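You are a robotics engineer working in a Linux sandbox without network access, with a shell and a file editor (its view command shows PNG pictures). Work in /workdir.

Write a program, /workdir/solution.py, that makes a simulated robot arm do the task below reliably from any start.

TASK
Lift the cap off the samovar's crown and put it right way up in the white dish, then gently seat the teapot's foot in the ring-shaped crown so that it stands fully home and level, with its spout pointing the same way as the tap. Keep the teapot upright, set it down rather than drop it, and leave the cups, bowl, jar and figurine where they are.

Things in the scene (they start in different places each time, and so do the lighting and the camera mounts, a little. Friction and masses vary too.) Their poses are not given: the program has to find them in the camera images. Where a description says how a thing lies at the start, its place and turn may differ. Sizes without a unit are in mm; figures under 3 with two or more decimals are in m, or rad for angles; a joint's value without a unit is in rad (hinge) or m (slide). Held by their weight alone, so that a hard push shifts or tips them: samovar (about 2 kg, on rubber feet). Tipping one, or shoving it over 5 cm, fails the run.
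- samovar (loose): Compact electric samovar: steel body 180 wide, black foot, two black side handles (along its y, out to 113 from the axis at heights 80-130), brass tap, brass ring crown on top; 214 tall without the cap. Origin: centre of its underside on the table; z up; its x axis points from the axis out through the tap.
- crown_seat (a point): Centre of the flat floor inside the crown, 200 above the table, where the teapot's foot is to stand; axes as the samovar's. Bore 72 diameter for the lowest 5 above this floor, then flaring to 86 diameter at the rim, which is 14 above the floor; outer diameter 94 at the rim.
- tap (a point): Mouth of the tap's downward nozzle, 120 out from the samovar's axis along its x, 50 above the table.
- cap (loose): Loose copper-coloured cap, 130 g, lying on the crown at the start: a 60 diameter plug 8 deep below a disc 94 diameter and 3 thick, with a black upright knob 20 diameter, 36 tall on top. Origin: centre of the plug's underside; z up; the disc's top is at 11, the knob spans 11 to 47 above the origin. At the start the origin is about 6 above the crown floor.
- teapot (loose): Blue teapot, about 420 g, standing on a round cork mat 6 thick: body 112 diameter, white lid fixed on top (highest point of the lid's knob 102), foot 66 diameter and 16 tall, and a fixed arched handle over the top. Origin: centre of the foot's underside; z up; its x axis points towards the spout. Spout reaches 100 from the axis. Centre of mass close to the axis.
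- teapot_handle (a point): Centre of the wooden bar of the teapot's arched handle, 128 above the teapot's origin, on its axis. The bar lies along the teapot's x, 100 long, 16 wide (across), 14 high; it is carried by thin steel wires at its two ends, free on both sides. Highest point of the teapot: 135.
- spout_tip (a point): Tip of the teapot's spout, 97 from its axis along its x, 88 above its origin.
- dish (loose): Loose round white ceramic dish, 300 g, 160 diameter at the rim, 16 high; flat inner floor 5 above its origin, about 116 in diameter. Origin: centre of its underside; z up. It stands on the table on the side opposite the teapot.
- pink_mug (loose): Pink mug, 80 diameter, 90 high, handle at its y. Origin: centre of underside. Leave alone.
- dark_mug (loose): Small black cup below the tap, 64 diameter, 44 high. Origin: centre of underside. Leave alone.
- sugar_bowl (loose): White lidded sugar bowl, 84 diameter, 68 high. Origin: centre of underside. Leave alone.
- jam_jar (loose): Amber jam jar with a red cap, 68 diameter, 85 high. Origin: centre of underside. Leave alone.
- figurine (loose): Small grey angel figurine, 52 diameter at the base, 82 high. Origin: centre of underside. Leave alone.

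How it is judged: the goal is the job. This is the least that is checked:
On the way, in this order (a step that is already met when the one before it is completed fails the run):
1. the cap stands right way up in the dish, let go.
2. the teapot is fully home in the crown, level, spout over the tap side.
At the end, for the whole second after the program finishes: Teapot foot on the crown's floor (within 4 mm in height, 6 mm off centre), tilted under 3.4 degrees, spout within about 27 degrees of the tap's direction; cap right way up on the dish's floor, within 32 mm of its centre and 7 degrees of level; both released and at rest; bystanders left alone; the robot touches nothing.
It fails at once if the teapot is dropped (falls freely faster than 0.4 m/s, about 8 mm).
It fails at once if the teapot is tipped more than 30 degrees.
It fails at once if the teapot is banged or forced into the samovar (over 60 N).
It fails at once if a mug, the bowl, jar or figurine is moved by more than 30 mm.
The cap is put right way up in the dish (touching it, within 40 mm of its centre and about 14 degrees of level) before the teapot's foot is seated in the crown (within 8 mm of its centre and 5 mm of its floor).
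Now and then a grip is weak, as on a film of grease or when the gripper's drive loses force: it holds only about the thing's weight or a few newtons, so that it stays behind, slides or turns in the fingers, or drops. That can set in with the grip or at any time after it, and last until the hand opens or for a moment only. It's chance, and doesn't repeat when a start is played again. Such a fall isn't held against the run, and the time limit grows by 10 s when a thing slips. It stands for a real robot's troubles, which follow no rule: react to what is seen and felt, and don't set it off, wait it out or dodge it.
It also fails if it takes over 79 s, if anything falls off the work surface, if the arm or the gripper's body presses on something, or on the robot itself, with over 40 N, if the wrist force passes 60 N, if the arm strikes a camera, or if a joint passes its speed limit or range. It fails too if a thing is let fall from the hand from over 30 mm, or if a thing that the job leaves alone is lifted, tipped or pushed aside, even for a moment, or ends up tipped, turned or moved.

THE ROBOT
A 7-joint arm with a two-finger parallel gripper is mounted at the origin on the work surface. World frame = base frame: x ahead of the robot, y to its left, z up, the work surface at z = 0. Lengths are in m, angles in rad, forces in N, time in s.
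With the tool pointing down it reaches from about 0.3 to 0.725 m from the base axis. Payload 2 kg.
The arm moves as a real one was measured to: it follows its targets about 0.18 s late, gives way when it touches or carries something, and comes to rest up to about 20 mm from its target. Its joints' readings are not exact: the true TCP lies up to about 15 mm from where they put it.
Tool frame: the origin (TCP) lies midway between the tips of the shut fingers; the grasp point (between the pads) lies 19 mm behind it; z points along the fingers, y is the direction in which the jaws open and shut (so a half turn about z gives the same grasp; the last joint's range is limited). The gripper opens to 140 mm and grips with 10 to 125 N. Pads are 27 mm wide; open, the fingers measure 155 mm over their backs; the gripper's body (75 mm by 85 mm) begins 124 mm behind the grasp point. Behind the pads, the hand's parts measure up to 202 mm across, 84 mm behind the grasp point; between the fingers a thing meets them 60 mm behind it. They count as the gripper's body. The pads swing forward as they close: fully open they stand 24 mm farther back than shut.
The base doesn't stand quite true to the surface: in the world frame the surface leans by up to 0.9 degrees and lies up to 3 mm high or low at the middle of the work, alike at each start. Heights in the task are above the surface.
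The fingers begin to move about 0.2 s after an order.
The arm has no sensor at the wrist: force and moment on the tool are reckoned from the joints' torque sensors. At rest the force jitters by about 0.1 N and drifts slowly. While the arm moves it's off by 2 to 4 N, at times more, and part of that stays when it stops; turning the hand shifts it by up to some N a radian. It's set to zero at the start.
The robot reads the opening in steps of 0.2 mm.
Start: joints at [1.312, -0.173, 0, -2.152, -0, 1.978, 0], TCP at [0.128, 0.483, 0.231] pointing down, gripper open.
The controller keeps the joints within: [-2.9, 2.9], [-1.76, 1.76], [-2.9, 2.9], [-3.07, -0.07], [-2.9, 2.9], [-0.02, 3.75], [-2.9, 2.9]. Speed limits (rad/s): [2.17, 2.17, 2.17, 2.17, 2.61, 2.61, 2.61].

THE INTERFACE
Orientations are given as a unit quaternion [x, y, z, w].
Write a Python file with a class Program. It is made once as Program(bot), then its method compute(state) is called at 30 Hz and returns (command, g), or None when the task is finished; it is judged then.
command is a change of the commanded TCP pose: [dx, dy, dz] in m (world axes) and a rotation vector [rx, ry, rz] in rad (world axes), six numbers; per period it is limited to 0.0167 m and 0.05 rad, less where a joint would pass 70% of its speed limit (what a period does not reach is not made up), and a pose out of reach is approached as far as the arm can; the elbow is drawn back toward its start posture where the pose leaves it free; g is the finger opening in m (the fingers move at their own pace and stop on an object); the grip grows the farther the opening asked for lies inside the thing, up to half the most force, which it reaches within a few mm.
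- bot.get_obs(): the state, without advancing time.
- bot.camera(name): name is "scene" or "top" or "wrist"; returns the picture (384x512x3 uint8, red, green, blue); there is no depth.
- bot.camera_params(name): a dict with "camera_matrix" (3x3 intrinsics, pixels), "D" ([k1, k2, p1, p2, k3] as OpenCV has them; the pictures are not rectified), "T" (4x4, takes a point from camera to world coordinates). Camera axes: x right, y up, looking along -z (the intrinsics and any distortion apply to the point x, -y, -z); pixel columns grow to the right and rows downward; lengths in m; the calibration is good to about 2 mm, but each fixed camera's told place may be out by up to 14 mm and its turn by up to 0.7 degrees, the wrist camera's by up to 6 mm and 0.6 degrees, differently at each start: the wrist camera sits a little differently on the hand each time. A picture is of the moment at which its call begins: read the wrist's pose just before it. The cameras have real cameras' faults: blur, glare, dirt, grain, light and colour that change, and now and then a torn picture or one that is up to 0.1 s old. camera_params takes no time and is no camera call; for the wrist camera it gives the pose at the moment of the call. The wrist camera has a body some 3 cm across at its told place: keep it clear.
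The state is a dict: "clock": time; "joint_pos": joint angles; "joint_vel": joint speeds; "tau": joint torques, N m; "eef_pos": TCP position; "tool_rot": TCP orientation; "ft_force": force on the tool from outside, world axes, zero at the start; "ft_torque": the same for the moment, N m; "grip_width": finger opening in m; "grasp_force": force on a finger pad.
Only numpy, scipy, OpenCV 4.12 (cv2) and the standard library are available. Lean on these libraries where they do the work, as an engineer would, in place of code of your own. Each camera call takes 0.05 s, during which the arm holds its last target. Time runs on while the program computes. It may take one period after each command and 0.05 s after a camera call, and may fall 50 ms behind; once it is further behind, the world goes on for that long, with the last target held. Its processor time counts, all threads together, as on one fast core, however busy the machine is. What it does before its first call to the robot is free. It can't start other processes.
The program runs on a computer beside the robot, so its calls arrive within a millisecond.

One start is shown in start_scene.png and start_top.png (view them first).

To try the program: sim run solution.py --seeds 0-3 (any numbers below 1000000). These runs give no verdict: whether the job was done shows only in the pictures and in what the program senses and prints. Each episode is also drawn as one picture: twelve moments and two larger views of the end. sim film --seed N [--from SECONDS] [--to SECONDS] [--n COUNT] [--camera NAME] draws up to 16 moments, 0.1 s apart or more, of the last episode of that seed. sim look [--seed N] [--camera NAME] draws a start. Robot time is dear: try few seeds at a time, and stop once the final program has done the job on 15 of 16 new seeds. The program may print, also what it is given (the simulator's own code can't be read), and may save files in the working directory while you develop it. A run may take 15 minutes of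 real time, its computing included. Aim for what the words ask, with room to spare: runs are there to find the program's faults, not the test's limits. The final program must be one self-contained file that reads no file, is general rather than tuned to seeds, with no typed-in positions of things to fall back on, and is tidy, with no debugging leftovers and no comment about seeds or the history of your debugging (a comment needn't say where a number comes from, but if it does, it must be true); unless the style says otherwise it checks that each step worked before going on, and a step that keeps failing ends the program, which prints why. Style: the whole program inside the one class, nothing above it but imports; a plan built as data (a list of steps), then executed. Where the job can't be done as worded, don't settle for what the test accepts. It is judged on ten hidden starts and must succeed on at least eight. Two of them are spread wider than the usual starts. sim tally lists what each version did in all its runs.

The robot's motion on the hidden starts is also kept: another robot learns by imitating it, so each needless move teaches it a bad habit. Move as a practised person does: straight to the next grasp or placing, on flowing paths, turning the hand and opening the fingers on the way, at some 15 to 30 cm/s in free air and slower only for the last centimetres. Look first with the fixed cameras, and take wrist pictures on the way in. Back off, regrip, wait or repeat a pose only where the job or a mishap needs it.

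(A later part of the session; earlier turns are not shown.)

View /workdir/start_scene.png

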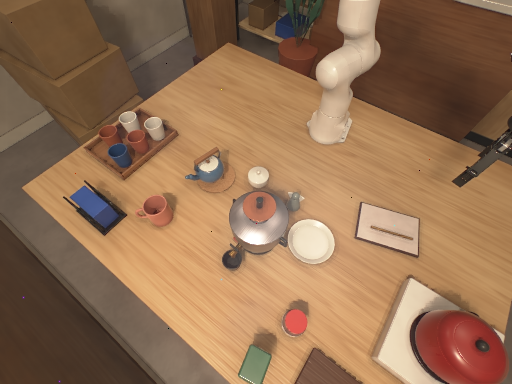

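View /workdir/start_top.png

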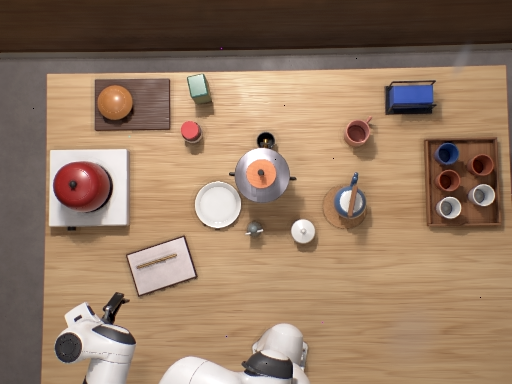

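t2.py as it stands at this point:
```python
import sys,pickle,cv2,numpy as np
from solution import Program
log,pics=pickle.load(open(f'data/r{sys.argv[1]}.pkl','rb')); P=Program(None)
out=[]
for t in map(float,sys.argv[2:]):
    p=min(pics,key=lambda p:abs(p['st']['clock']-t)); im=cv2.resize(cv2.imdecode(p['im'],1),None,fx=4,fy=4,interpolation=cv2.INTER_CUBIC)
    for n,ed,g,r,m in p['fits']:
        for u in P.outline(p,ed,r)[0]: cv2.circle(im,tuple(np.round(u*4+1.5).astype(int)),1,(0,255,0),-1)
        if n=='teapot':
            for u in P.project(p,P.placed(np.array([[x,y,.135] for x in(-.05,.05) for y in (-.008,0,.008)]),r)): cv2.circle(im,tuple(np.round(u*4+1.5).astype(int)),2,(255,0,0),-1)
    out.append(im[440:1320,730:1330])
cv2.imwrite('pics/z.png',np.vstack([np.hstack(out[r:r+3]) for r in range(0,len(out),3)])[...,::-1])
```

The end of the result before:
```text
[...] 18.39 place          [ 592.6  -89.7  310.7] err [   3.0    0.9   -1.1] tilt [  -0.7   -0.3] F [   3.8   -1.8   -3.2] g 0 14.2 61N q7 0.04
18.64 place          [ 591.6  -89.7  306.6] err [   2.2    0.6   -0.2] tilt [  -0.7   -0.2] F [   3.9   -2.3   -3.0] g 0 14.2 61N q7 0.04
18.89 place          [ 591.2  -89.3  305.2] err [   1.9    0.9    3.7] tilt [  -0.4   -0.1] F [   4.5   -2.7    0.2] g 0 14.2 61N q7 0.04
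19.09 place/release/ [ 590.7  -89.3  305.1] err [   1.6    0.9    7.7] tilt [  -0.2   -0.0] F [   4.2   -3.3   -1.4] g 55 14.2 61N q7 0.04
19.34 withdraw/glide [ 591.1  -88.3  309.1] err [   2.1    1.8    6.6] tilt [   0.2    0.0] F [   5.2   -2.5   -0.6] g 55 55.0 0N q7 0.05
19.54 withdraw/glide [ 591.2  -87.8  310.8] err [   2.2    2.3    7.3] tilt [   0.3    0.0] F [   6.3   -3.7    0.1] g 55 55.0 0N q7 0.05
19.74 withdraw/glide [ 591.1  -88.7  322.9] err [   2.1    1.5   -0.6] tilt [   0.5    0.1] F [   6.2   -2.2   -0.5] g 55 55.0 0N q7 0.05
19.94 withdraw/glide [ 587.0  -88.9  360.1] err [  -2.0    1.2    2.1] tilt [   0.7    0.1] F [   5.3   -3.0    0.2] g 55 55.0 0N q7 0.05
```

```bash
cd /workdir; python3 an.py 6 f 12 22 | grep -v -e samovar -e lean; python3 t2.py 6 13.2 13.9 15 19.3 19.9 20.7; python3 an.py 9 lf 4.8 9 5 | grep -v dish| cut -c1-150
```

View /workdir/pics/z.png

```text
12.66 teapot   [ 531.0  345.8    7.4  145.9] m 0.61 n  41 tool [  48.5   81.7  240.1] 
12.88 teapot   [ 531.1  338.9    6.4  143.8] m 0.74 n  49 tool [  17.1   42.3  221.5] 
13.09 teapot   [ 530.2  339.0    7.0  144.9] m 0.78 n  75 tool [   0.5   11.7  185.5] 
13.31 teapot   [ 529.5  339.4    7.6  144.5] m 0.77 n  70 tool [  -2.2   -0.7  150.1] 
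13.53 teapot   [ 529.0  339.5    4.8  144.5] m 0.77 n  65 tool [   2.2   -3.6  133.7] 
13.74 teapot   [ 528.9  339.8    7.5  144.7] m 0.76 n  62 tool [   1.7   -0.7  119.1] 
13.96 teapot   [ 528.9  339.9    8.2  144.7] m 0.79 n  61 tool [   1.1    1.2  110.6] 
14.81 teapot   [ 528.9  340.6    9.0  144.2] m 0.72 n  47 tool [   2.7    1.2  105.2] H
15.03 teapot   [ 528.9  340.7    9.9  143.9] m 0.72 n  50 tool [   2.7    1.3  104.4] H
15.24 teapot   [ 528.7  341.1   10.6  143.8] m 0.71 n  49 tool [   2.6    1.1  104.2] H
15.46 teapot   [ 527.6  340.6   27.9  143.6] m 0.72 n  49 tool [   2.5    1.1  103.8] H
15.68 teapot   [ 528.4  334.8   75.7  141.7] m 0.72 n  49 tool [   2.5    1.0  103.4] H
15.89 teapot   [ 529.2  321.5  123.1  132.6] m 0.71 n  50 tool [   2.9    0.4  104.5] H
16.11 teapot   [ 528.8  300.2  161.0  120.7] m 0.72 n  50 tool [   2.9    0.5  102.5] H
16.32 teapot   [ 529.6  271.5  192.9  108.5] m 0.73 n  49 tool [   2.7   -0.0  100.1] H
16.54 teapot   [ 529.6  236.5  218.7   95.9] m 0.69 n  50 tool [   2.2   -0.5   99.4] H
16.76 teapot   [ 531.2  196.9  238.9   82.9] m 0.66 n  49 tool [   2.1   -0.7   98.8] H
16.98 teapot   [ 533.0  155.9  249.1   69.4] m 0.68 n  49 tool [   2.0   -0.7   99.7] H
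17.19 teapot   [ 530.9  113.9  251.8   56.0] m 0.72 n  46 tool [   2.1   -0.1  100.7] H
17.41 teapot   [ 529.0   71.9  252.4   42.7] m 0.76 n  44 tool [   2.0    0.4  102.7] H
17.62 teapot   [ 527.9   29.8  253.1   29.9] m 0.78 n  45 tool [   1.9    0.8  102.6] H
17.84 teapot   [ 526.0  -12.3  250.0   17.2] m 0.76 n  47 tool [   2.3    1.3  103.5] H
18.06 teapot   [ 522.4  -50.4  248.3    6.2] m 0.76 n  49 tool [   2.6    1.5  103.2] H
18.27 teapot   [ 521.1  -75.5  243.4   -1.9] m 0.76 n  49 tool [   2.4    1.4  103.6] H
18.76 teapot   [ 526.0  -90.8  218.4   -6.2] m 0.74 n  50 tool [   2.6    0.9  102.6] H
18.98 teapot   [ 526.4  -91.7  218.0   -6.2] m 0.75 n  50 tool [   2.5    0.8  102.4] H
19.19 teapot   [ 527.8  -90.6  214.9   -6.3] m 0.74 n  49 tool [   2.3    0.8  102.8] H
19.41 teapot   [ 527.4  -91.5  207.8   -6.4] m 0.76 n  49 tool [   2.4    0.7  102.6] H
19.89 teapot   [ 526.2  -91.4  202.7   -5.9] m 0.75 n  55 tool [  -1.3    0.1  103.5] 
20.68 teapot   [ 526.4  -93.0  205.3   -6.1] m 0.80 n  75 tool [  -1.9    0.6  165.7] 
 4.80 place          [ 581.3   35.4  226.7] err [   2.0    1.4    0.6] tilt [  -0.4   -0.2] F [  -2.3   -1.2   -1.0] g 0 17.0 62N q7 -0.76
 5.02 place          [ 580.6   35.4  226.5] err [   1.3    1.4    0.3] tilt [  -0.4   -0.1] F [  -1.2   -1.5    0.7] g 0 17.0 62N q7 -0.76
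 5.23 place          [ 580.8   36.1  227.9] err [   1.5    2.2   -2.4] tilt [  -0.3    0.1] F [  -1.1   -1.1   -2.3] g 0 17.0 62N q7 -0.76
 5.45 place          [ 579.0   41.6  239.1] err [   0.8    4.3   -7.4] tilt [   0.2    0.5] F [  -0.6   -2.9   -3.5] g 0 17.0 62N q7 -0.76
 5.67 place          [ 569.2   65.4  261.1] err [  -0.9    3.9   -2.8] tilt [   0.1    1.0] F [   1.0   -2.6   -3.6] g 0 17.0 62N q7 -0.72
 5.88 place          [ 556.9  112.2  272.5] err [   1.8    6.3    3.9] tilt [   0.2    0.9] F [  -0.9   -3.0   -3.1] g 0 17.0 62N q7 -0.62
 6.10 place          [ 537.4  161.6  262.8] err [  -2.0    9.1    0.2] tilt [  -0.8    0.5] F [  -0.5   -0.5   -1.6] g 0 17.0 62N q7 -0.52
 6.32 place          [ 521.5  201.7  240.8] err [  -3.4    5.8   -3.7] tilt [  -0.7    0.4] F [  -0.9   -2.4   -3.3] g 0 17.0 62N q7 -0.43
 6.53 place          [ 508.5  232.1  211.1] err [  -5.3    2.3   -0.4] tilt [  -0.3    0.6] F [  -3.0   -1.8   -1.4] g 0 16.4 66N q7 -0.37
 6.75 place          [ 504.2  248.1  167.1] err [  -3.4   -1.3    0.1] tilt [  -0.2    0.5] F [  -0.5   -0.8   -3.2] g 0 16.4 66N q7 -0.34
 6.97 place          [ 505.2  253.1  118.5] err [  -0.5   -3.5   -2.2] tilt [  -0.4    0.3] F [  -1.0   -1.8   -2.3] g 0 16.4 66N q7 -0.32
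 7.18 place          [ 504.9  255.3   83.3] err [  -1.2   -2.6   -2.6] tilt [  -0.5    0.2] F [   0.9   -3.0   -2.0] g 0 16.4 66N q7 -0.32
 7.40 place          [ 505.3  257.1   65.5] err [  -1.4   -1.6    0.0] tilt [  -0.4    0.2] F [  -1.7   -2.2   -2.2] g 0 16.4 66N q7 -0.31
 7.62 place          [ 506.3  258.8   56.1] err [  -0.6   -1.7    2.3] tilt [  -0.4    0.2] F [  -1.4   -2.4   -1.7] g 0 16.4 66N q7 -0.31
 7.83 place          [ 506.2  261.2   48.7] err [  -0.4   -1.0    1.8] tilt [  -0.4    0.2] F [  -0.9   -2.2   -2.8] g 0 16.4 66N q7 -0.30
 8.05 place          [ 505.9  262.5   42.5] err [  -0.4   -0.4    0.8] tilt [  -0.4    0.2] F [  -1.3   -3.5   -3.2] g 0 16.4 66N q7 -0.30
 8.27 place          [ 506.0  262.5   37.8] err [  -0.1   -0.5    0.9] tilt [  -0.4    0.2] F [  -2.4   -2.0   -2.0] g 0 16.4 66N q7 -0.30
 8.48 place          [ 506.1  262.6   32.9] err [   0.0   -0.6    1.2] tilt [  -0.3    0.2] F [  -1.6   -3.1   -2.7] g 0 16.4 66N q7 -0.30
 8.70 place/release/ [ 506.5  263.0   31.7] err [   0.5   -0.2    5.2] tilt [  -0.2    0.2] F [  -3.2   -1.2    1.5] g 55 16.4 66N q7 -0.30
 8.87 place/release/ [ 506.6  263.1   31.7] err [   0.6   -0.2    8.7] tilt [  -0.2    0.2] F [  -3.0   -1.3    2.5] g 55 16.4 66N q7 -0.30
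 4.90 cap      [ 579.5   33.8  207.3   45.6] m 0.86 n  58 tool [  -1.7    0.3   19.1] H
 5.12 cap      [ 579.5   34.0  207.6   45.6] m 0.86 n  56 tool [  -1.8    0.3   19.1] H
 5.33 cap      [ 580.4   35.8  212.0   45.8] m 0.85 n  55 tool [  -1.7    0.5   19.0] H
 5.55 cap      [ 574.7   47.3  228.8   46.5] m 0.77 n  55 tool [  -1.8    0.4   20.0] H
 5.77 cap      [ 562.6   82.9  248.0   46.2] m 0.70 n  55 tool [  -1.9    0.2   20.7] H
 5.98 cap      [ 549.1  134.4  250.7   45.8] m 0.81 n  55 tool [  -1.9    0.3   20.2] H
 6.20 cap      [ 527.4  178.8  235.1   45.6] m 0.80 n  57 tool [  -1.9    0.4   18.9] H
 6.42 cap      [ 513.4  215.6  208.6   45.2] m 0.85 n  57 tool [  -1.8    0.2   20.5] H
 6.63 cap      [ 503.3  239.9  169.9   45.0] m 0.81 n  57 tool [  -1.8    0.0   23.2] H
 6.85 cap      [ 502.7  249.8  121.5   44.6] m 0.85 n  57 tool [  -1.9   -0.0   23.0] H
 7.07 cap      [ 503.4  252.8   76.5   44.3] m 0.86 n  58 tool [  -1.8   -0.1   23.6] H
 7.28 cap      [ 503.2  255.1   50.0   44.2] m 0.86 n  58 tool [  -1.7   -0.0   23.5] H
 7.50 cap      [ 504.4  256.7   36.9   44.1] m 0.85 n  58 tool [  -1.6   -0.1   23.8] H
 7.72 cap      [ 504.9  258.8   28.9   44.1] m 0.85 n  58 tool [  -1.7   -0.1   23.8] H
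 7.93 cap      [ 504.5  260.9   22.1   44.0] m 0.84 n  58 tool [  -1.7   -0.1   23.5] H
 8.15 cap      [ 504.4  261.4   16.7   44.0] m 0.84 n  58 tool [  -1.8   -0.1   23.6] H
 8.37 cap      [ 504.6  261.5   12.3   44.0] m 0.84 n  58 tool [  -1.7   -0.2   23.3] H
 8.58 cap      [ 504.7  261.8    8.1   44.0] m 0.84 n  58 tool [  -1.9   -0.2   23.7] H
 9.00 cap      [ 505.1  262.1    9.2   44.0] m 0.91 n  61 tool [  -1.8   -0.2   22.3]
```

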